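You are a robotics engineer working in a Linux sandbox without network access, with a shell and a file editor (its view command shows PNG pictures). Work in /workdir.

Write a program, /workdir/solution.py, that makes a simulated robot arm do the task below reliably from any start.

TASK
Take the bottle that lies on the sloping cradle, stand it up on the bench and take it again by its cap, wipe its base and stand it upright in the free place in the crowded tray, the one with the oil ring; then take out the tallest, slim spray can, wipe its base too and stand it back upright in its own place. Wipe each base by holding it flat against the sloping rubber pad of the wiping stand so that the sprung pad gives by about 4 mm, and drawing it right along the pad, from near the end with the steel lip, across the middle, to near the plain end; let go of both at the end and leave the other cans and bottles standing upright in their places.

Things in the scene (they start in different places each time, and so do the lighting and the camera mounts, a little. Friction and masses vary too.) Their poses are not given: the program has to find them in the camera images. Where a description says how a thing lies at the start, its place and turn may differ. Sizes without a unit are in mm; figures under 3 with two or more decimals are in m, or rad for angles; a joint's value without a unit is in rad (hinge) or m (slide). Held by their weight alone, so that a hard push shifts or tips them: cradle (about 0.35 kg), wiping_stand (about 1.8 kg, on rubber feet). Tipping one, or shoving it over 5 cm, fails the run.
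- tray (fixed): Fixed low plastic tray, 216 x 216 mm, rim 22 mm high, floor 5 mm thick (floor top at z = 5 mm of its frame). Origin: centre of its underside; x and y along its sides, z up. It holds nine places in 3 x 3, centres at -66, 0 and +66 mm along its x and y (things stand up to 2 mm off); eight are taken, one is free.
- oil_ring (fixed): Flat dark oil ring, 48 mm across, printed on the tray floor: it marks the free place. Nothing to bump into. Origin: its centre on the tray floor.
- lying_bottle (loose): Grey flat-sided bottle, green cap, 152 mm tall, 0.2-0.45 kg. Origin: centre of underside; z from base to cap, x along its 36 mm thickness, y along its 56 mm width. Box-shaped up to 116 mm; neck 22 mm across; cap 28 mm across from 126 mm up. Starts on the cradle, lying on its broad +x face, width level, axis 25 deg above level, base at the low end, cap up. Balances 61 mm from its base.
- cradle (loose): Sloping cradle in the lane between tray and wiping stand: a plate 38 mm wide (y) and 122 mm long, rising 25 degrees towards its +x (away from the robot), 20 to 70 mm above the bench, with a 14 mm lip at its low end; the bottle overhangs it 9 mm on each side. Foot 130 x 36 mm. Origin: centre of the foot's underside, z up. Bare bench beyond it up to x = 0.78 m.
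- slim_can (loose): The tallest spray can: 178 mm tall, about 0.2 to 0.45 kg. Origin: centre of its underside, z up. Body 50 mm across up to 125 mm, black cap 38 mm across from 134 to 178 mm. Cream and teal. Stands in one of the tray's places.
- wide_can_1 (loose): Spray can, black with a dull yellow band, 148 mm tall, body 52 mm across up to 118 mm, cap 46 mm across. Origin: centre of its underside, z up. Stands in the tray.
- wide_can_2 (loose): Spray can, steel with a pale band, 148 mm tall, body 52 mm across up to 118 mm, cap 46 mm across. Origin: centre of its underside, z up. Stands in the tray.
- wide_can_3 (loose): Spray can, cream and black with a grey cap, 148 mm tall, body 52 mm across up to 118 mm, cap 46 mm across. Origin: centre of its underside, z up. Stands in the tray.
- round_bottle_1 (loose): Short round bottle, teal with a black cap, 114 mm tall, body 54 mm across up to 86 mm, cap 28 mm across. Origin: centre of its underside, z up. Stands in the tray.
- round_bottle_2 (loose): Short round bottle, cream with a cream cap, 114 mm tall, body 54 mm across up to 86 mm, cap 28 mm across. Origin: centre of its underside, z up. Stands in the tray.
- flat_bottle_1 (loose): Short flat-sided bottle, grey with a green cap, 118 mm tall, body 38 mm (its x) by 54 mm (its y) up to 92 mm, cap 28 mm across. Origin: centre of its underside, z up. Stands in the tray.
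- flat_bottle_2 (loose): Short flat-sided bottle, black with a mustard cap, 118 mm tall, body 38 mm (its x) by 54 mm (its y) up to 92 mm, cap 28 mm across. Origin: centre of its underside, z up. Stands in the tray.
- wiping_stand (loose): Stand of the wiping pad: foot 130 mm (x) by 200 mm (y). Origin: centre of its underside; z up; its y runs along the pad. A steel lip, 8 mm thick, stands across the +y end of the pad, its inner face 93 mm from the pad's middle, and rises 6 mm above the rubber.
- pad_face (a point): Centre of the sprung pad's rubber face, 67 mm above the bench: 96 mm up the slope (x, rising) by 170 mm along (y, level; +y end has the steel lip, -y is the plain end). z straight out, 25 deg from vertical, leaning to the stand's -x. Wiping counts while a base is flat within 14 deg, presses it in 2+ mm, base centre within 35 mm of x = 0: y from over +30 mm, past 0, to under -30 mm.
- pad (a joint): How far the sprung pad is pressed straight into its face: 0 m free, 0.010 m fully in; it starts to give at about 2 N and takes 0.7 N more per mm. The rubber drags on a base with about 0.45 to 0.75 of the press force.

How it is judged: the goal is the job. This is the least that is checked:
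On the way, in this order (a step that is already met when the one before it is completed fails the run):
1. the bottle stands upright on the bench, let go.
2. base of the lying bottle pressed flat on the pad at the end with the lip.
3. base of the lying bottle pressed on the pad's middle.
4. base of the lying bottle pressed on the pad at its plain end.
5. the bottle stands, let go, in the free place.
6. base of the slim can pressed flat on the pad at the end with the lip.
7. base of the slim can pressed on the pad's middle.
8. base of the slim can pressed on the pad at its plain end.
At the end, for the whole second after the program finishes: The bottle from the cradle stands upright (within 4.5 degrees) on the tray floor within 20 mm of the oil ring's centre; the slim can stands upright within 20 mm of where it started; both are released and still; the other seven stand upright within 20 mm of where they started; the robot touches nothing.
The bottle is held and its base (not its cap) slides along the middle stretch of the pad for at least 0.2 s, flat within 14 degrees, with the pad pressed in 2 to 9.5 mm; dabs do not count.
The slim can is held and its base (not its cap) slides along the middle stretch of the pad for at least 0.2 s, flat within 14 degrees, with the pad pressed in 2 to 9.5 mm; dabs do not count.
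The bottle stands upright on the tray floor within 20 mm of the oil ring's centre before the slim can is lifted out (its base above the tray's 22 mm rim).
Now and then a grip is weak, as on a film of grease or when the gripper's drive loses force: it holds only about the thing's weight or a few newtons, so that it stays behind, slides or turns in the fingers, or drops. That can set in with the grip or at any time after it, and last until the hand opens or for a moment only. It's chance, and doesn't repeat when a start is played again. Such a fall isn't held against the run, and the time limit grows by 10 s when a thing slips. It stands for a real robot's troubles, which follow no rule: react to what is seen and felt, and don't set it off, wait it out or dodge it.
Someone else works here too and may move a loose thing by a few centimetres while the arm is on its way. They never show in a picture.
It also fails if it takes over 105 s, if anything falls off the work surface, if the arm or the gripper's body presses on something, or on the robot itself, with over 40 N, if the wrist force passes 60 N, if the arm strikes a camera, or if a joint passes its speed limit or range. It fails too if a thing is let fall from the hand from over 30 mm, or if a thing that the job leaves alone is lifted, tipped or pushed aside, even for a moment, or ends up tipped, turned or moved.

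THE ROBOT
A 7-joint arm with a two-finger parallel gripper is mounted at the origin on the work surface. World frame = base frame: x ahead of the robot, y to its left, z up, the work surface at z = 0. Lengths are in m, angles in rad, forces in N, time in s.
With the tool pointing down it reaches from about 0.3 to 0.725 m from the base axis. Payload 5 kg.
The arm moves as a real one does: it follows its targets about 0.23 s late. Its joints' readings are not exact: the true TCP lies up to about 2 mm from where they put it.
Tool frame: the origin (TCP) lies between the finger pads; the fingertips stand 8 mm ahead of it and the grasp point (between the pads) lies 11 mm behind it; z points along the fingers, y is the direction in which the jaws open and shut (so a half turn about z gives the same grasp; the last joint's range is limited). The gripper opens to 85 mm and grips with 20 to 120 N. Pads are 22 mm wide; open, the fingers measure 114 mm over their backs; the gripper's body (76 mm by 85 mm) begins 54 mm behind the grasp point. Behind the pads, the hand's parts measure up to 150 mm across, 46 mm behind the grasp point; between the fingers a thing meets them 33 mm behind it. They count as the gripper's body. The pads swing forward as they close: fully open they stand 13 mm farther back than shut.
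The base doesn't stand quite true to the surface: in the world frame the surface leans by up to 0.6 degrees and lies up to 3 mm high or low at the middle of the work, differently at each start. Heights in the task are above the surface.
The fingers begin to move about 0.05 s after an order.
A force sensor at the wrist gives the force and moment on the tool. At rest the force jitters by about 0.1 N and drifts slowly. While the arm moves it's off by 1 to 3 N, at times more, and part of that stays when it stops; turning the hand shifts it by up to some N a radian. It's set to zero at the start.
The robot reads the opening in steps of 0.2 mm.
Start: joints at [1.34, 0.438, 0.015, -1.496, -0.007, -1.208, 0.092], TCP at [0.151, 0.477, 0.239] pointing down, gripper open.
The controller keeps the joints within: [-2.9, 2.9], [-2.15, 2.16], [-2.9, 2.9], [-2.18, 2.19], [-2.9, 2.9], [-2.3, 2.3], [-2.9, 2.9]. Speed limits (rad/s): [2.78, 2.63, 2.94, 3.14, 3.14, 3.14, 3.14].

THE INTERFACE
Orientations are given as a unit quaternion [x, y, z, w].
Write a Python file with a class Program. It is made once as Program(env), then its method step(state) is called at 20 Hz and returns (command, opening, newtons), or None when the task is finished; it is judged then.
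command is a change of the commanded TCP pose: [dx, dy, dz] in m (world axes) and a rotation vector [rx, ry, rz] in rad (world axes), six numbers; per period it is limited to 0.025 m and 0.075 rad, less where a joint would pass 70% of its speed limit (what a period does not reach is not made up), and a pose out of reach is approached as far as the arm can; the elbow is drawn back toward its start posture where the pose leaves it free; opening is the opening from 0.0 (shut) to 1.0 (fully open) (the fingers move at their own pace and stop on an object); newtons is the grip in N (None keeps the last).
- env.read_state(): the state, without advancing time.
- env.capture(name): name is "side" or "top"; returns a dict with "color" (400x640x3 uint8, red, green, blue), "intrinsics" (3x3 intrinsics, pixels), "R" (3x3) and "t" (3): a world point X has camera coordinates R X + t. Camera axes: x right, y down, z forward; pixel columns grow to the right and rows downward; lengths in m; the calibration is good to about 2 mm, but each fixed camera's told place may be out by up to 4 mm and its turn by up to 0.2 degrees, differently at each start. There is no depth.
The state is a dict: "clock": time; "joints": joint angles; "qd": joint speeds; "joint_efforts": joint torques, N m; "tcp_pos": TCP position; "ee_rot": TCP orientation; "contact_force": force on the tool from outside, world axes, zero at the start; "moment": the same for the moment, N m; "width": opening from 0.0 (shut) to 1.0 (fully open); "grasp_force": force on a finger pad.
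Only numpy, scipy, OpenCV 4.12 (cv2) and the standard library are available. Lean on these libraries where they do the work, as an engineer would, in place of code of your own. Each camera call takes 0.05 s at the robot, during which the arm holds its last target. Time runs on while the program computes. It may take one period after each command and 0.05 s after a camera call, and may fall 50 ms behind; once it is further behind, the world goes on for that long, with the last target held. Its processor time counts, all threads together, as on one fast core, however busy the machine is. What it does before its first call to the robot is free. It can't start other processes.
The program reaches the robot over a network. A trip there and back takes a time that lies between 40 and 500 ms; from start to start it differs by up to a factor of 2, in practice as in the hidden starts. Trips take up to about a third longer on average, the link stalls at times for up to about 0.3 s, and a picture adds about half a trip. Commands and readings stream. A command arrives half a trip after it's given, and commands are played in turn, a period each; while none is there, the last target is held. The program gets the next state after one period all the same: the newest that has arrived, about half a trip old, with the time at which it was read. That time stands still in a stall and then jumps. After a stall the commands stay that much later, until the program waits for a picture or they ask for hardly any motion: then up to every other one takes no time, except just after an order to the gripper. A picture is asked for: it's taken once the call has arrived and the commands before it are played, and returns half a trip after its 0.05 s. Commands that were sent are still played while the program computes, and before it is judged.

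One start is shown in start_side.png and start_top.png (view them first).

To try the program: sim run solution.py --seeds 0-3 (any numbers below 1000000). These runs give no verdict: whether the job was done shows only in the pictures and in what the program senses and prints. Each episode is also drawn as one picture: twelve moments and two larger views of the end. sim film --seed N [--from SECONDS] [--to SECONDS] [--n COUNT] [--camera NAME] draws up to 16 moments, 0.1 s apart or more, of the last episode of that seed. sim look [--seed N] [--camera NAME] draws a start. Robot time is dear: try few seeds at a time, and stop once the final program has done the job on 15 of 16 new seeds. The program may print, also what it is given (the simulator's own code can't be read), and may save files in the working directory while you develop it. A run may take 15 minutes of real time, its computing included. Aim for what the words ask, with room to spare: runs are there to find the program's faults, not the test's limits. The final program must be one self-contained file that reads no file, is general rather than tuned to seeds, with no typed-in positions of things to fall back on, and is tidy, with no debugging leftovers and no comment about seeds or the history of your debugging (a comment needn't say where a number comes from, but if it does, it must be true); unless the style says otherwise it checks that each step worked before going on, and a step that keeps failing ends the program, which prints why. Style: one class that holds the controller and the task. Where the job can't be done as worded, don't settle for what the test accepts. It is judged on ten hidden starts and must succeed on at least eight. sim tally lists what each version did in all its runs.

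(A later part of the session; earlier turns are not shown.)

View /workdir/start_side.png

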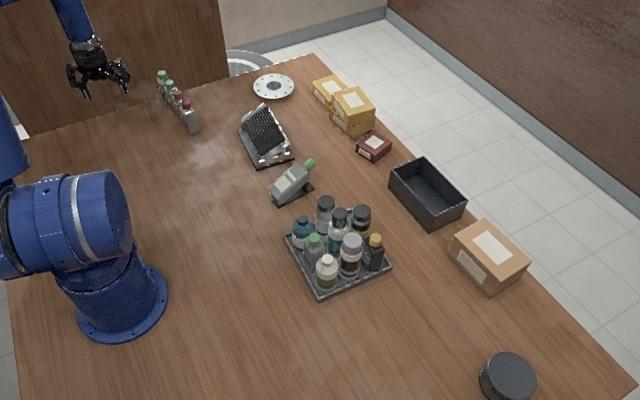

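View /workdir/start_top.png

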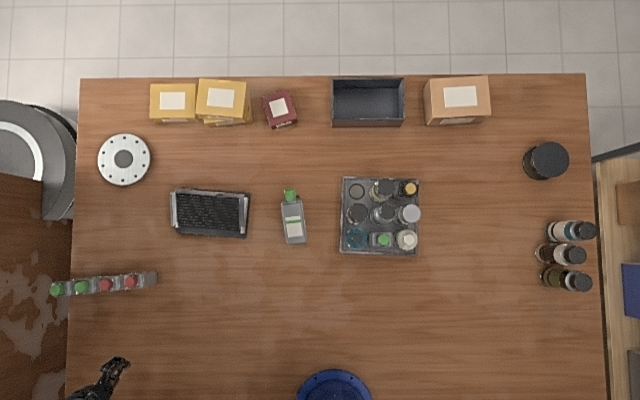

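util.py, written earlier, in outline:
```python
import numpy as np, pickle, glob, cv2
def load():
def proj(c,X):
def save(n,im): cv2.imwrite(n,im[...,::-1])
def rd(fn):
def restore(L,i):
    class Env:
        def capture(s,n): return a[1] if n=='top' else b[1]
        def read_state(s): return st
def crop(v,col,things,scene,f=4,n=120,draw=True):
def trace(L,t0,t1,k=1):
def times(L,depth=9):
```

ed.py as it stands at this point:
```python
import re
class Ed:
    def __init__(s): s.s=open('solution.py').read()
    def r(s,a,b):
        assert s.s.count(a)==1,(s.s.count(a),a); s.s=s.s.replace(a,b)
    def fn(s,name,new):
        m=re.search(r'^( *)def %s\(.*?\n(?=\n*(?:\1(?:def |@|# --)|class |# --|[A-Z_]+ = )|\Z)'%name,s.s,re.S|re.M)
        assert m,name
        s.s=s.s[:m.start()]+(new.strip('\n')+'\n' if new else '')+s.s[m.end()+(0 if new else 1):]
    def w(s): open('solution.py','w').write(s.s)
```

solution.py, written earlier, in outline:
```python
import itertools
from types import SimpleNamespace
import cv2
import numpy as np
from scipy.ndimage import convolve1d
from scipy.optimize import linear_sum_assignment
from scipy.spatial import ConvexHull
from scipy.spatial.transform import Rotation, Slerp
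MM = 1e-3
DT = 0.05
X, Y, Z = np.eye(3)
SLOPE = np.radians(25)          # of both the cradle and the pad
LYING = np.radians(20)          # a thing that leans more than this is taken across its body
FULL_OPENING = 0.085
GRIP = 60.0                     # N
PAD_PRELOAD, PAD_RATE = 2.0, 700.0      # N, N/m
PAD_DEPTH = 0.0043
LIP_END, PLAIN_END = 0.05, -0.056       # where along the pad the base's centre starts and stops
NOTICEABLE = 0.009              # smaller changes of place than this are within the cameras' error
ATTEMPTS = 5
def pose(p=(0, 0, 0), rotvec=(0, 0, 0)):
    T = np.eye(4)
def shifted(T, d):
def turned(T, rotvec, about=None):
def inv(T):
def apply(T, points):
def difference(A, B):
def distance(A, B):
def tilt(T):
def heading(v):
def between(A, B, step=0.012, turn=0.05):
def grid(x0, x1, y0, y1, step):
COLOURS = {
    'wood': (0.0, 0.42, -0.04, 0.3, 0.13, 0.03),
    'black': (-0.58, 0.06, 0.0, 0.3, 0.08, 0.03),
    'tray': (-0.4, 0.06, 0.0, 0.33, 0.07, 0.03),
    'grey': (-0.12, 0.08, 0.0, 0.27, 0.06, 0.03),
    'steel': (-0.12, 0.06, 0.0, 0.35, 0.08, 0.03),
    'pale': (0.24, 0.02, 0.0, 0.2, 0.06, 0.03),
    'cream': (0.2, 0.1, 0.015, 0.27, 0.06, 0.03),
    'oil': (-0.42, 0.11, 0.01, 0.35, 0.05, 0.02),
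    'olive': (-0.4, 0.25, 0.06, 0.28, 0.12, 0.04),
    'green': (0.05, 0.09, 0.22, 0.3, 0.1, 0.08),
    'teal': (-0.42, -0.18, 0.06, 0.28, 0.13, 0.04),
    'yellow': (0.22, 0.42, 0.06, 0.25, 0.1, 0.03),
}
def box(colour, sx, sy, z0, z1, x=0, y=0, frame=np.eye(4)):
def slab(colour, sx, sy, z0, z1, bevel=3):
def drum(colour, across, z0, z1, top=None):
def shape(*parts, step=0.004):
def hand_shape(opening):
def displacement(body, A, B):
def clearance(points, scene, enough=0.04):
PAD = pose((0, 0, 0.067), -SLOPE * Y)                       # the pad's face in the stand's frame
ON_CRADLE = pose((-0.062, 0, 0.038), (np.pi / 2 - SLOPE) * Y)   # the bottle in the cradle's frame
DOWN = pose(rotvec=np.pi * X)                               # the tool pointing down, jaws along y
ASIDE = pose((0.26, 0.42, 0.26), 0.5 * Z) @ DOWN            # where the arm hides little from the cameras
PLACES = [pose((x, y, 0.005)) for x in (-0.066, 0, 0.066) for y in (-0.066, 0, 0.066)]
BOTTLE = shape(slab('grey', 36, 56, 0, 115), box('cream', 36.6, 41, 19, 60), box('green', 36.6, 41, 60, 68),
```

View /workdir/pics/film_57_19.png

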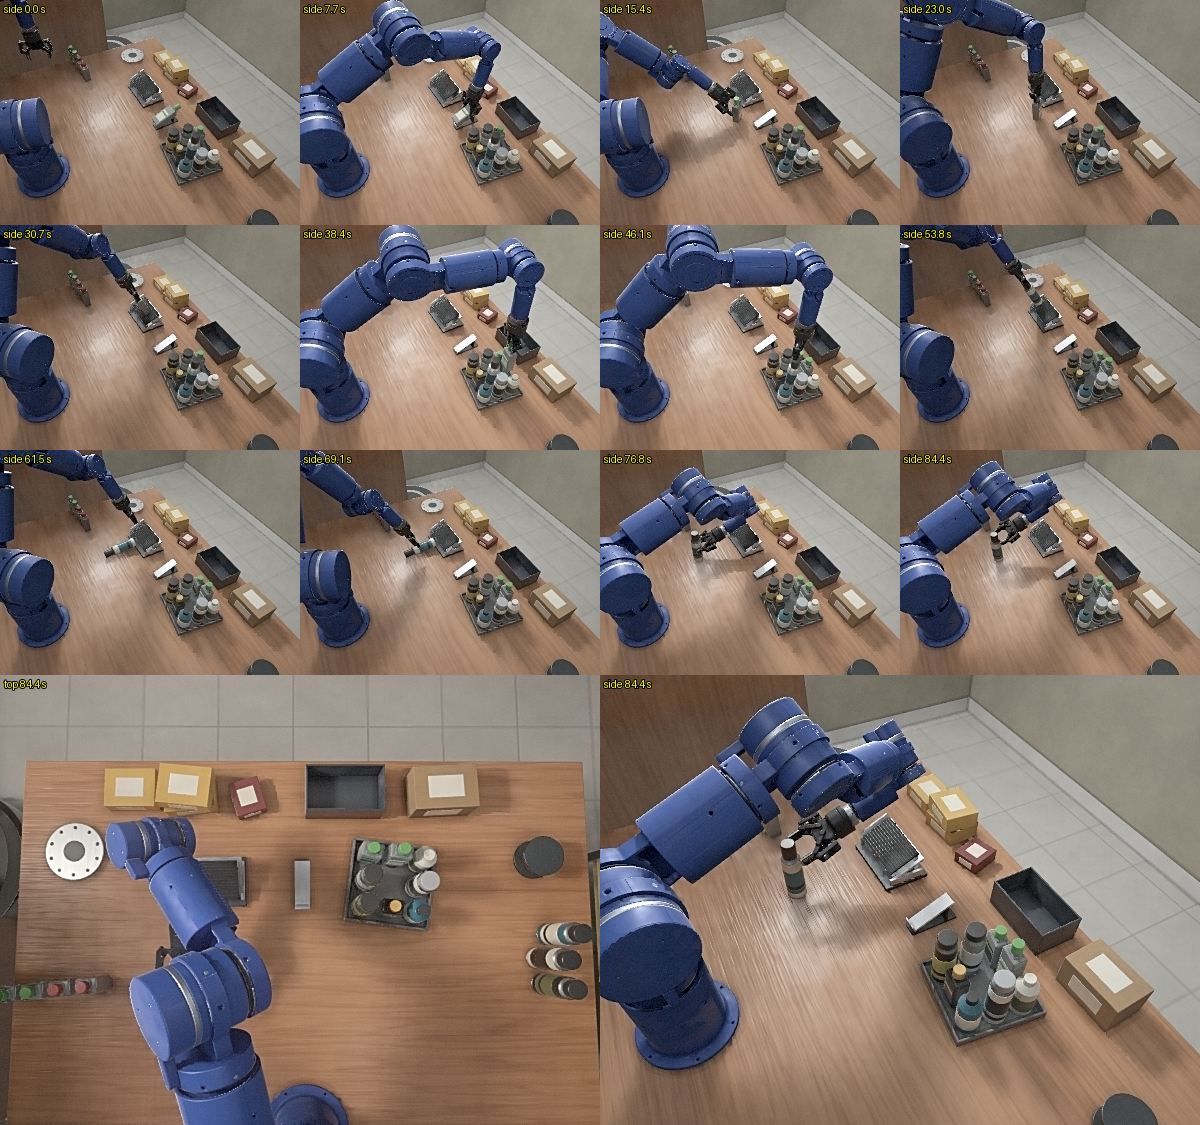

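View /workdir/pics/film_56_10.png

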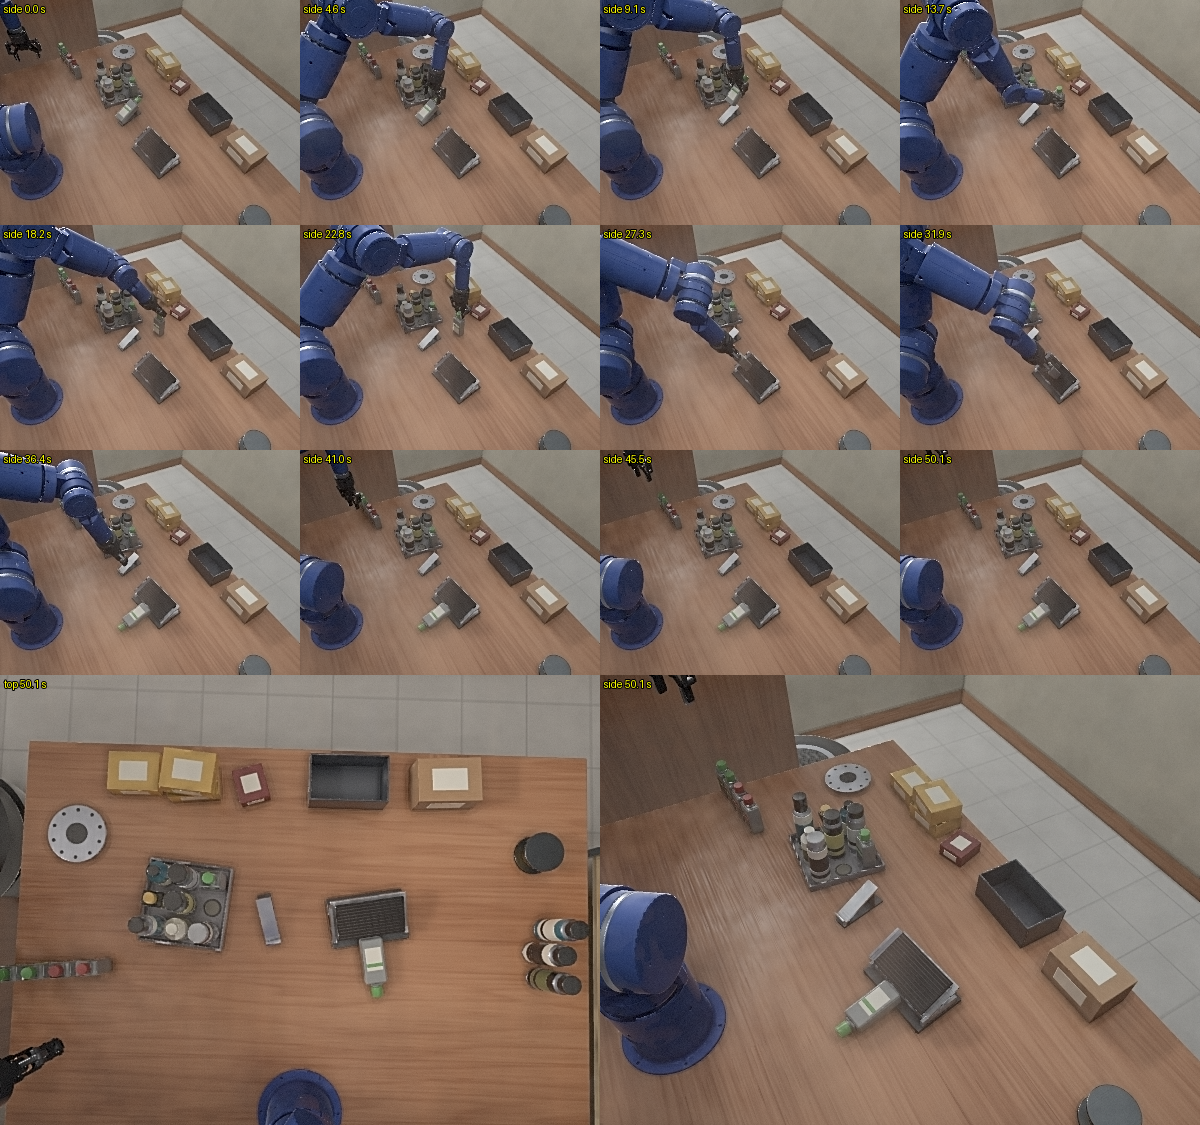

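```bash
cd /workdir && export OPENBLAS_NUM_THREADS=1 && nproc && cat > mk.py <<'E'
from util import *
from solution import *
out=[]
for d in load():
    class Env:
        def capture(s,n): return d[n]
        def read_state(s): return d['state']
    p=Program(Env()); p.state=d['state'];p.rest=p.state['joints'];p.target=p.tool
    p.survey()
    out.append(dict(state=d['state'],bench=p.bench,tray=p.tray,stand=p.stand,cradle=p.cradle,others=[T for _,T in p.others],b=(p.bottle.pose,p.bottle.home),c=p.can.pose,eye=p.first_views['side'].eye))
pickle.dump(out,open('scenes.pkl','wb'))
E
python3 mk.py
cat > t11.py <<'E'
"kinematic dry run of the whole plan: nominal starts and dropped items"
import sys,time,pickle,collections,io,contextlib
from solution import *
from multiprocessing import Pool
SC=pickle.load(open('scenes.pkl','rb'))
class Dry(Program):
    def setq(s,q):
        T=kinematics(q)[0];s.state=dict(s.state,joints=q,tcp_pos=T[:3,3],ee_rot=Rotation.from_matrix(T[:3,:3]).as_quat(),grasp_force=60)
        s.margin=min(s.margin,(JOINT_RANGE-abs(q)).min())
    def command(s,T):
        s.target=T;s.t+=DT
        j=follow(s.state['joints'],[T],s.rest)
        if j is None: raise RuntimeError('DRY joint limit')
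        s.setq(j[-1]);yield 0
    def settle(s,t=0): s.t+=.6;yield 0
    def has_moved(s,i): s.t+=.6;return False
    def is_seen(s,i): s.t+=.6;return True
    def look_at(s,i): s.t+=.6
    def has_slipped(s,i,v): return False
    def has_changed_at_stand(s,i): s.t+=.7;return False
    def set_fingers(s,o):
        s.t+=.4;s.opening=min(o,.085);s.state=dict(s.state,width=max(o,s.w)/.085);yield 0
    def mean_force(s):
        s.k+=1;s.t+=.2;yield 0
        return -Z*3*s.k
    def take(s,item,g,w):
        s.w=w;yield from super().take(item,g,w)
    def feel(s,d,f,n,r,sp):
        s.t+=1.5
        yield from s.command(shifted(s.target,d*(r-.015)));return True
    def stroke(s,item):
        s.t+=3
        yield from s.move([s.on_pad(item,LIP_END,-.004),s.on_pad(item,PLAIN_END,-.004)],speed=.05);return True
    def recover(s,item): raise KeyError
    def find(s,item): raise KeyError
def make(i):
    d=SC[i];p=Dry(None);p.state=d['state'];p.rest=np.array(p.state['joints']);p.target=p.tool;p.t=0;p.k=0;p.margin=9;p.w=0
    p.bench,p.tray,p.stand,p.cradle=d['bench'],d['tray'],d['stand'],d['cradle'];p.others=list(zip(OTHERS,d['others']))
    p.bottle.pose,p.bottle.home=d['b'];p.can.pose=p.can.home=d['c'];p.first_views={'side':SimpleNamespace(eye=d['eye'])}
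    return p
def run(a):
    i,k=a;p=make(i);items=[p.bottle,p.can];info=''
    if k:
        rng=np.random.default_rng(i*100+k);it=items[k%2];items=[it]
        if it is p.can: p.bottle.pose=p.bottle.home
        while 1:
            c=np.r_[rng.uniform(.33,.72),rng.uniform(-.35,.35),it.sides[-1]/2];h=rng.uniform(-np.pi,np.pi)
            T=p.bench@pose(c,h*Z)@pose(rotvec=np.pi/2*Y)@pose(-it.height/2*Z)
            if np.linalg.norm(c)<.72 and clearance(apply(T,it.body.points),p.obstacles(it))>.012: break
        it.pose=T;info='r%.2f h%4.0f'%(np.linalg.norm(c[:2]),np.degrees(np.angle(np.exp(1j*(h-heading(c))))))
        for _ in p.travel(ASIDE): pass
        p.t=0
    o=io.StringIO();t=time.process_time();worst=0
    with contextlib.redirect_stdout(o):
        try:
            for it in items:
                last=time.process_time()
                for _ in p.see_through(it):
                    worst=max(worst,time.process_time()-last);last=time.process_time()
        except KeyError: pass
    return i,k,info,o.getvalue().strip(),p.t,p.margin,worst
if __name__=='__main__':
    with Pool(4) as P: R=P.map(run,[(i,k) for i in range(40) for k in map(int,sys.argv[1:])],1)
    for r in R:
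        if r[3]: print(*r[:4],'t%.0f m%.2f cpu%.1f'%r[4:])
    ok=np.array([r[4:] for r in R if not r[3]]);print(len(ok),'of',len(R));print(np.percentile(ok,[0,10,50,90,100],axis=0).T.round(2))
E
python3 t11.py 0; python3 t11.py 1 2 3 4
```

```text
4
40 of 40
[[6.735e+01 6.874e+01 6.942e+01 7.063e+01 7.145e+01]
 [3.000e-02 5.000e-02 1.800e-01 3.600e-01 5.000e-01]
 [2.300e-01 2.700e-01 3.100e-01 7.100e-01 1.770e+00]]
0 3 r0.41 h 135 0.0 s, slim can: there is no clear way for the arm t16 m0.04 cpu1.6
1 3 r0.41 h-135 0.0 s, slim can: there is no clear way for the arm t15 m0.03 cpu0.2
2 1 r0.39 h 136 0.0 s, slim can: there is no way to take it where it lies t0 m0.68 cpu0.0
3 2 r0.35 h 170 0.0 s, bottle: there is no way to take it where it lies t0 m0.68 cpu0.0
3 4 r0.52 h -16 0.0 s, bottle: there is no clear way for the arm t0 m0.68 cpu0.0
4 4 r0.34 h-140 0.0 s, bottle: there is no way to take it where it lies t0 m0.68 cpu0.0
5 1 r0.43 h-158 0.0 s, slim can: there is no clear way for the arm t14 m0.02 cpu1.7
5 2 r0.39 h 126 0.0 s, bottle: there is no way to take it where it lies t0 m0.68 cpu0.0
5 3 r0.39 h-135 0.0 s, slim can: there is no way to take it where it lies t0 m0.68 cpu0.0
7 1 r0.38 h 174 0.0 s, slim can: there is no way to take it where it lies t0 m0.68 cpu0.0
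10 2 r0.49 h 160 0.0 s, bottle: there is no clear way for the arm t16 m0.03 cpu0.9
11 2 r0.64 h  16 0.0 s, bottle: there is no clear way for the arm t0 m0.68 cpu0.0
12 2 r0.36 h-140 0.0 s, bottle: there is no way to take it where it lies t0 m0.68 cpu0.0
13 1 r0.42 h-148 0.0 s, slim can: there is no clear way for the arm t14 m0.02 cpu1.0
15 2 r0.36 h 152 0.0 s, bottle: there is no way to take it where it lies t0 m0.68 cpu0.0
15 4 r0.49 h 135 0.0 s, bottle: there is no way to take it where it lies t0 m0.68 cpu0.0
16 3 r0.44 h-138 0.0 s, slim can: there is no clear way for the arm t15 m0.03 cpu0.4
18 1 r0.37 h-156 0.0 s, slim can: there is no way to take it where it lies t0 m0.68 cpu0.0
18 3 r0.38 h 153 0.0 s, slim can: there is no way to take it where it lies t0 m0.68 cpu0.0
19 1 r0.43 h-135 0.0 s, slim can: the arm cannot make the move t15 m0.05 cpu0.8
20 1 r0.37 h-123 0.0 s, slim can: there is no way to take it where it lies t0 m0.68 cpu0.0
20 4 r0.59 h-164 0.0 s, bottle: there is no clear way for the arm t15 m0.02 cpu0.7
21 1 r0.37 h 174 0.0 s, slim can: there is no way to take it where it lies t0 m0.68 cpu0.0
22 1 r0.67 h 101 0.0 s, slim can: there is no way to take it where it lies t0 m0.68 cpu0.0
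24 4 r0.36 h 134 0.0 s, bottle: there is no way to take it where it lies t0 m0.68 cpu0.0
25 1 r0.59 h-156 0.0 s, slim can: there is no clear way for the arm t16 m0.05 cpu0.8
25 3 r0.45 h-162 0.0 s, slim can: there is no clear way for the arm t14 m0.03 cpu0.5
27 1 r0.37 h 129 0.0 s, slim can: there is no way to take it where it lies t0 m0.68 cpu0.0
29 3 r0.35 h 105 0.0 s, slim can: there is no way to take it where it lies t0 m0.68 cpu0.0
30 3 r0.38 h-153 0.0 s, slim can: there is no way to take it where it lies t0 m0.68 cpu0.0
31 4 r0.37 h 132 0.0 s, bottle: there is no way to take it where it lies t0 m0.68 cpu0.0
32 3 r0.44 h 152 0.0 s, slim can: there is no free place on the bench to stand it t7 m0.09 cpu0.2
32 4 r0.52 h  43 0.0 s, bottle: DRY joint limit t14 m0.03 cpu0.3
35 3 r0.39 h-179 0.0 s, slim can: there is no way to take it where it lies t0 m0.68 cpu0.0
36 2 r0.60 h  17 0.0 s, bottle: DRY joint limit t14 m0.03 cpu0.7
36 4 r0.62 h -63 0.0 s, bottle: there is no clear way for the arm t0 m0.68 cpu0.0
37 3 r0.69 h  38 0.0 s, slim can: there is no way to take it where it lies t0 m0.68 cpu0.0
38 1 r0.63 h-178 0.0 s, slim can: there is no clear way for the arm t16 m0.44 cpu1.5
39 2 r0.48 h-145 0.0 s, bottle: there is no clear way for the arm t15 m0.02 cpu0.2
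121 of 160
[[3.99e+01 4.12e+01 4.22e+01 4.37e+01 4.61e+01]
 [2.00e-02 6.00e-02 2.00e-01 3.50e-01 5.20e-01]
 [2.00e-01 2.30e-01 2.90e-01 7.00e-01 1.77e+00]]
```

```bash
cd /workdir && export OPENBLAS_NUM_THREADS=1 && cat > t12.py <<'E'
import sys,t11,traceback
from t11 import *
np.set_printoptions(precision=2,suppress=True,linewidth=200)
old=Dry.setq
W={}
def setq(s,q):
    m=s.margin;old(s,q);W['last']=q
    if s.margin<m: W['w']=(q,'/'.join(f.name for f in traceback.extract_stack()[3:-2]))
Dry.setq=setq
for a in ([(i,0) for i in range(40)] if len(sys.argv)<2 else [tuple(map(int,x.split(':'))) for x in sys.argv[1:]]):
    r=run(a)
    if r[5]<.15 or a[1]: print(r[:4],'%.2f'%r[5],*W['w'],W['last'] if a[1] else '')
E
python3 t12.py; python3 t12.py 0:3 1:3 5:1 10:2 13:1 19:1 20:4 25:1 38:1 39:2 32:4 36:2
```

```text
(8, 0, '', '') 0.08 [-0.29  0.67  0.37 -2.1   0.19  0.48 -0.39] stand_up/put_on_bench/set_down/move 
(10, 0, '', '') 0.05 [-0.02  0.67  0.28 -2.13  0.17  0.52 -0.3 ] stand_up/put_on_bench/set_down/move 
(13, 0, '', '') 0.05 [-0.04  0.67  0.28 -2.13  0.19  0.53 -0.31] stand_up/put_on_bench/set_down/move 
(16, 0, '', '') 0.05 [-0.02  0.67  0.2  -2.13  0.19  0.53 -0.25] stand_up/put_on_bench/set_down/move 
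(17, 0, '', '') 0.05 [-0.05  0.66  0.38 -2.13  0.19  0.49 -0.39] stand_up/put_on_bench/set_down/move 
(22, 0, '', '') 0.05 [-0.    0.67  0.23 -2.13  0.16  0.53 -0.26] stand_up/put_on_bench/set_down/move 
(23, 0, '', '') 0.11 [ 0.81  0.25 -0.31 -2.07 -0.13 -0.47  0.46] wipe/stroke/move 
(28, 0, '', '') 0.03 [-0.13  0.65  0.42 -2.15  0.18  0.49 -0.41] stand_up/put_on_bench/set_down/move 
(30, 0, '', '') 0.06 [-0.17  0.68  0.2  -2.12  0.2   0.54 -0.25] stand_up/put_on_bench/set_down/move 
(31, 0, '', '') 0.04 [-0.22  0.67  0.24 -2.14  0.19  0.54 -0.27] stand_up/put_on_bench/set_down/move 
(34, 0, '', '') 0.11 [-0.14  0.69  0.23 -2.07  0.2   0.49 -0.28] stand_up/put_on_bench/set_down/move 
(36, 0, '', '') 0.06 [-0.29  0.64  0.48 -2.12  0.17  0.42 -0.45] stand_up/put_on_bench/set_down/move 
(38, 0, '', '') 0.06 [-0.4   0.66  0.46 -2.12  0.22  0.46 -0.48] stand_up/put_on_bench/set_down/move 
(39, 0, '', '') 0.04 [-0.48  0.63  0.62 -2.14  0.23  0.41 -0.6 ] stand_up/put_on_bench/set_down/move 
(0, 3, 'r0.41 h 135', '0.0 s, slim can: there is no clear way for the arm') 0.04 [-1.05  1.42  0.21 -0.57  0.69 -2.26  0.84] stand_up/put_on_bench/set_down/move [-1.05  1.42  0.21 -0.57  0.69 -2.26  0.84]
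(1, 3, 'r0.41 h-135', '0.0 s, slim can: there is no clear way for the arm') 0.03 [ 0.05  1.48 -0.08 -0.71 -0.38 -2.27 -0.39] stand_up/put_on_bench/set_down/move [ 0.05  1.48 -0.08 -0.71 -0.38 -2.27 -0.39]
(5, 1, 'r0.43 h-158', '0.0 s, slim can: there is no clear way for the arm') 0.02 [ 0.87  1.46  0.08 -0.73 -0.58 -2.28 -0.39] stand_up/put_on_bench/set_down/move [ 0.87  1.46  0.08 -0.73 -0.58 -2.28 -0.39]
(10, 2, 'r0.49 h 160', '0.0 s, bottle: there is no clear way for the arm') 0.03 [-0.81  1.33  0.09 -0.68  0.41 -2.27  0.48] stand_up/put_on_bench/set_down/move [-0.81  1.33  0.09 -0.68  0.41 -2.27  0.48]
(13, 1, 'r0.42 h-148', '0.0 s, slim can: there is no clear way for the arm') 0.02 [ 0.83  1.43  0.08 -0.79 -0.48 -2.28 -0.3 ] stand_up/put_on_bench/set_down/move [ 0.83  1.43  0.08 -0.79 -0.48 -2.28 -0.3 ]
(19, 1, 'r0.43 h-135', '0.0 s, slim can: the arm cannot make the move') 0.05 [ 0.51  1.47 -0.02 -0.73 -0.5  -2.25 -0.42] stand_up/put_on_bench/set_down/move [ 0.51  1.47 -0.02 -0.73 -0.5  -2.25 -0.42]
(20, 4, 'r0.59 h-164', '0.0 s, bottle: there is no clear way for the arm') 0.02 [ 0.14  1.32  0.19 -0.6  -0.29 -2.28 -0.09] stand_up/put_on_bench/set_down/move [ 0.14  1.32  0.19 -0.6  -0.29 -2.28 -0.09]
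(25, 1, 'r0.59 h-156', '0.0 s, slim can: there is no clear way for the arm') 0.05 [-0.06  1.39 -0.01 -0.7  -0.27 -2.25 -0.26] stand_up/put_on_bench/set_down/move [-0.06  1.39 -0.01 -0.7  -0.27 -2.25 -0.26]
(38, 1, 'r0.63 h-178', '0.0 s, slim can: there is no clear way for the arm') 0.44 [ 0.39  1.71 -0.29 -0.6  -0.95 -1.58 -0.85] stand_up/put_on_bench/set_down/feel [ 0.43  1.59 -0.32 -0.69 -0.92 -1.58 -0.88]
(39, 2, 'r0.48 h-145', '0.0 s, bottle: there is no clear way for the arm') 0.02 [ 0.98  1.39  0.16 -0.67 -0.51 -2.28 -0.32] stand_up/put_on_bench/set_down/move [ 0.98  1.39  0.16 -0.67 -0.51 -2.28 -0.32]
(32, 4, 'r0.52 h  43', '0.0 s, bottle: DRY joint limit') 0.03 [-1.64  1.01  0.15 -1.9   1.32 -1.14 -2.87] stand_up/put_on_bench/set_down/move [-1.64  1.01  0.15 -1.9   1.32 -1.14 -2.87]
(36, 2, 'r0.60 h  17', '0.0 s, bottle: DRY joint limit') 0.03 [-1.46  1.    0.28 -1.9   1.53 -0.97 -2.87] stand_up/put_on_bench/set_down/move [-1.46  1.    0.28 -1.9   1.53 -0.97 -2.87]
```

```bash
cd /workdir && export OPENBLAS_NUM_THREADS=1 && cat > e3.py <<'E'
from ed import Ed
e=Ed()
e.r('def follow(q, path, rest):','def follow(q, path, rest, margin=0.005):')
e.r('JOINT_RANGE - 0.02','JOINT_RANGE - margin')
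e.r('path[1::2] + path[-1:], self.rest) is not None','path[1::2] + path[-1:], self.rest, margin) is not None')
e.r('def route(self, goal, then=()):','def route(self, goal, then=(), margin=0.02):')
e.r('''            if self.route(shifted(T, 0.035 * Z), then=[T, *self.way_out(T)]):''',
'''            out = self.way_out(T)
            if self.route(shifted(T, 0.035 * Z), then=[T, *out, shifted(out[-1], 0.1 * Z)], margin=0.07):''')
e.r('''            grasp, width = self.plan_body_grasp(item)
            self.opening = min(width + 0.03, FULL_OPENING)
''','''            grasp, width = self.plan_body_grasp(item)
''')
e.r('''        opening = min(width + 0.03, FULL_OPENING)
        for margin in (0.008, 0.0):''','''        self.opening = min(width + 0.03, FULL_OPENING)
        for margin in (0.008, 0.0):''')
e.r('''self.room_for_hand(P, opening, item) for P in (T, hover)) > margin
                        and self.route(hover, then=[T])):''','''self.room_for_hand(P, self.opening, item) for P in (T, hover)) > margin
                        and self.route(hover, then=[T], margin=0.05)):''')
e.r("np.radians([50, 60, 70, 80]), (0.075, 0.09, 0.06), (1, -1)):","np.radians([50, 60, 70, 80, 88]), (0.075, 0.1, 0.06), (1, -1)):\n            if height + LINKS[5, 2] * np.cos(slant) < 0.11:        # the wrist would end too near the bench\n                continue")
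e.w()
E
python3 e3.py; python3 t11.py 0; python3 t11.py 1 2 3 4
```

```text
40 of 40
[[67.35 68.74 69.37 70.63 71.45]
 [ 0.09  0.1   0.2   0.36  0.5 ]
 [ 0.24  0.31  0.52  1.94  2.74]]
3 2 r0.35 h 170 0.0 s, bottle: there is no way to take it where it lies t0 m0.68 cpu0.0
3 4 r0.52 h -16 0.0 s, bottle: there is no clear way for the arm t0 m0.68 cpu0.0
4 4 r0.34 h-140 0.0 s, bottle: there is no way to take it where it lies t0 m0.68 cpu0.0
5 1 r0.43 h-158 0.0 s, slim can: there is no free place on the bench to stand it t6 m0.12 cpu0.2
5 2 r0.39 h 126 0.0 s, bottle: there is no way to take it where it lies t0 m0.68 cpu0.0
5 3 r0.39 h-135 0.0 s, slim can: there is no free place on the bench to stand it t6 m0.11 cpu0.2
7 1 r0.38 h 174 0.0 s, slim can: there is no way to take it where it lies t0 m0.68 cpu0.0
7 4 r0.65 h -26 0.0 s, bottle: there is no free place on the bench to stand it t7 m0.67 cpu0.3
10 2 r0.49 h 160 0.0 s, bottle: there is no free place on the bench to stand it t8 m0.17 cpu0.4
11 2 r0.64 h  16 0.0 s, bottle: there is no clear way for the arm t0 m0.68 cpu0.0
12 2 r0.36 h-140 0.0 s, bottle: there is no way to take it where it lies t0 m0.68 cpu0.0
13 1 r0.42 h-148 0.0 s, slim can: there is no free place on the bench to stand it t6 m0.11 cpu0.1
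15 2 r0.36 h 152 0.0 s, bottle: there is no way to take it where it lies t0 m0.68 cpu0.0
15 4 r0.49 h 135 0.0 s, bottle: there is no way to take it where it lies t0 m0.68 cpu0.0
18 1 r0.37 h-156 0.0 s, slim can: there is no way to take it where it lies t0 m0.68 cpu0.0
18 3 r0.38 h 153 0.0 s, slim can: there is no way to take it where it lies t0 m0.68 cpu0.0
20 1 r0.37 h-123 0.0 s, slim can: there is no way to take it where it lies t0 m0.68 cpu0.0
20 4 r0.59 h-164 0.0 s, bottle: there is no free place on the bench to stand it t7 m0.11 cpu0.2
21 1 r0.37 h 174 0.0 s, slim can: there is no way to take it where it lies t0 m0.68 cpu0.0
21 2 r0.51 h 164 0.0 s, bottle: there is no free place on the bench to stand it t8 m0.24 cpu0.5
22 1 r0.67 h 101 0.0 s, slim can: there is no way to take it where it lies t0 m0.68 cpu0.0
24 4 r0.36 h 134 0.0 s, bottle: there is no way to take it where it lies t0 m0.68 cpu0.0
27 1 r0.37 h 129 0.0 s, slim can: there is no way to take it where it lies t0 m0.68 cpu0.0
29 3 r0.35 h 105 0.0 s, slim can: there is no way to take it where it lies t0 m0.68 cpu0.0
30 3 r0.38 h-153 0.0 s, slim can: there is no way to take it where it lies t0 m0.68 cpu0.0
31 4 r0.37 h 132 0.0 s, bottle: there is no way to take it where it lies t0 m0.68 cpu0.0
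32 3 r0.44 h 152 0.0 s, slim can: there is no free place on the bench to stand it t7 m0.09 cpu0.2
35 3 r0.39 h-179 0.0 s, slim can: there is no way to take it where it lies t0 m0.68 cpu0.0
36 4 r0.62 h -63 0.0 s, bottle: there is no clear way for the arm t0 m0.68 cpu0.0
37 3 r0.69 h  38 0.0 s, slim can: there is no way to take it where it lies t0 m0.68 cpu0.0
38 1 r0.63 h-178 0.0 s, slim can: there is no clear way for the arm t16 m0.44 cpu1.1
129 of 160
[[3.990e+01 4.120e+01 4.220e+01 4.395e+01 4.610e+01]
 [4.000e-02 8.000e-02 2.000e-01 3.400e-01 5.200e-01]
 [2.400e-01 2.700e-01 4.300e-01 2.180e+00 7.640e+00]]
```

```bash
cd /workdir && export OPENBLAS_NUM_THREADS=1 && cat > e4.py <<'E'
from ed import Ed
e=Ed()
e.fn('plan_spot','''
    def plan_spot(self, item):
        """A free upright pose on the bench for the held item, where it can be seen and taken again."""
        now = self.target @ item.grip
        obstacles = self.obstacles(item)
        upright = turned(now, np.cross(now[:3, 2], Z) * tilt(now) / max(np.sin(tilt(now)), 1e-6))
        area = grid(0.34, 0.72, -0.36, 0.36, 0.02)
        options = [(np.linalg.norm((p - now[:3, 3])[:2]) + 2 * max(reach - 0.67, 0) + 0.25 * abs(turn), p, turn)
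                   for p, reach in zip(area, np.linalg.norm(area, axis=1)) if 0.38 < reach < 0.71
                   for turn in np.radians([0, 20, -20, 45, -45, 70, -70, 100, -100, 135, -135, 180])]
        taken, failed = {}, []
        for _, p, turn in sorted(options, key=lambda option: option[0]):
            if taken.get(tuple(p)) or any(turn == b and np.linalg.norm(p - a) < 0.07 for a, b in failed):
                continue
            spot = self.bench @ pose(p, (heading(upright[:3, 0]) + turn) * Z)
            T = spot @ inv(item.grip)
            if not WRIST_NEAR + 0.033 < wrist_distance(T) < WRIST_FAR:
                continue
            if tuple(p) not in taken:
                axis = p + np.outer(np.linspace(0.01, item.height, 6), Z)
                taken[tuple(p)] = (clearance(axis, obstacles, 0.07) < 0.055
                                   or hidden(self.first_views['side'].eye, axis[2:], obstacles).any())
            if taken[tuple(p)] or self.room_for_hand(T, FULL_OPENING, item) < 0.01:
                continue
            back, out = self.way_out(T)
            if self.route(shifted(T, 0.035 * Z), then=[T, back, out, shifted(out, 0.1 * Z)], margin=0.06):
                return spot
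            failed.append((p, turn))
            if len(failed) > 25:
                break
        raise RuntimeError('there is no free place on the bench to stand it')
''')
e.w()
E
python3 e4.py; python3 t11.py 0; python3 t11.py 1 2 3 4 | grep -v "no way to take"; cat > t13.py <<'E'
import t11,sys,traceback
from t11 import *
np.set_printoptions(precision=2,suppress=True,linewidth=200)
old=Dry.route
def route(s,g,*a,**k):
    r=old(s,g,*a,**k);print(traceback.extract_stack()[-2].name,r is not None,g[:3,3],g[:3,2],wrist_distance(g),s.state['joints'],file=sys.stderr);return r
Dry.route=route
for x in sys.argv[1:]: print(run(tuple(map(int,x.split(':')))))
E
python3 t13.py 3:4 11:2 38:1 2>&1
```

```text
40 of 40
[[6.735e+01 6.869e+01 6.947e+01 7.047e+01 7.140e+01]
 [4.000e-02 9.000e-02 2.300e-01 3.700e-01 5.000e-01]
 [3.100e-01 3.200e-01 4.900e-01 7.200e-01 1.180e+00]]
3 4 r0.52 h -16 0.0 s, bottle: there is no clear way for the arm t0 m0.68 cpu0.0
11 2 r0.64 h  16 0.0 s, bottle: there is no clear way for the arm t0 m0.68 cpu0.0
36 4 r0.62 h -63 0.0 s, bottle: there is no clear way for the arm t0 m0.68 cpu0.0
38 1 r0.63 h-178 0.0 s, slim can: there is no clear way for the arm t16 m0.44 cpu1.7
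137 of 160
[[4.000e+01 4.120e+01 4.220e+01 4.395e+01 4.610e+01]
 [4.000e-02 8.000e-02 2.000e-01 3.500e-01 5.200e-01]
 [2.500e-01 2.800e-01 4.800e-01 9.500e-01 2.100e+00]]
travel True [0.26 0.42 0.26] [ 0. -0. -1.] 0.5677041835322336 [ 1.34  0.44  0.02 -1.5  -0.01 -1.21  0.09]
plan_body_grasp True [ 0.41 -0.37  0.07] [-0.34  0.55 -0.76] 0.774454576762277 [ 1.21  0.46 -0.17 -1.42  0.08 -1.27  0.54]
travel False [ 0.41 -0.37  0.07] [-0.34  0.55 -0.76] 0.774454576762277 [ 1.21  0.46 -0.17 -1.42  0.08 -1.27  0.54]
travel True [0.26 0.42 0.26] [ 0. -0. -1.] 0.5677041835322336 [ 1.34  0.44  0.02 -1.5  -0.01 -1.21  0.09]
plan_body_grasp True [ 0.63 -0.16  0.07] [-0.34 -0.01 -0.94] 0.7703615282109789 [ 1.21  0.46 -0.17 -1.42  0.08 -1.27  0.54]
travel False [ 0.63 -0.16  0.07] [-0.34 -0.01 -0.94] 0.7703615282109789 [ 1.21  0.46 -0.17 -1.42  0.08 -1.27  0.54]
travel True [0.26 0.42 0.26] [ 0. -0. -1.] 0.5677041835322336 [ 1.34  0.44  0.02 -1.5  -0.01 -1.21  0.09]
plan_body_grasp True [ 0.64 -0.12  0.08] [ 0.17 -0.03 -0.98] 0.6001825672462643 [ 1.21  0.46 -0.17 -1.42  0.08 -1.27  0.54]
travel True [ 0.64 -0.12  0.08] [ 0.17 -0.03 -0.98] 0.6001825672462643 [ 1.21  0.46 -0.17 -1.42  0.08 -1.27  0.54]
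plan_spot False [ 0.35 -0.16  0.09] [-0.97 -0.19 -0.17] 0.7184665115371516 [-0.02  0.99 -0.19 -1.24  0.22 -0.76 -0.1 ]
plan_spot True [ 0.68 -0.13  0.09] [ 0.01 -0.98 -0.17] 0.730547156055589 [-0.02  0.99 -0.19 -1.24  0.22 -0.76 -0.1 ]
travel True [ 0.68 -0.13  0.09] [ 0.01 -0.98 -0.17] 0.730547156055589 [-0.02  0.99 -0.19 -1.24  0.22 -0.76 -0.1 ]
travel False [ 0.68 -0.12  0.22] [ 0. -0. -1.] 0.7299188056731671 [ 0.43  1.59 -0.32 -0.69 -0.92 -1.58 -0.88]
(3, 4, 'r0.52 h -16', '0.0 s, bottle: there is no clear way for the arm', 0, np.float64(0.6831916158120539), 0)
(11, 2, 'r0.64 h  16', '0.0 s, bottle: there is no clear way for the arm', 0, np.float64(0.6831688451404552), 0)
(38, 1, 'r0.63 h-178', '0.0 s, slim can: there is no clear way for the arm', 16.300000000000036, np.float64(0.43861808689998316), 1.1026190309999997)
```

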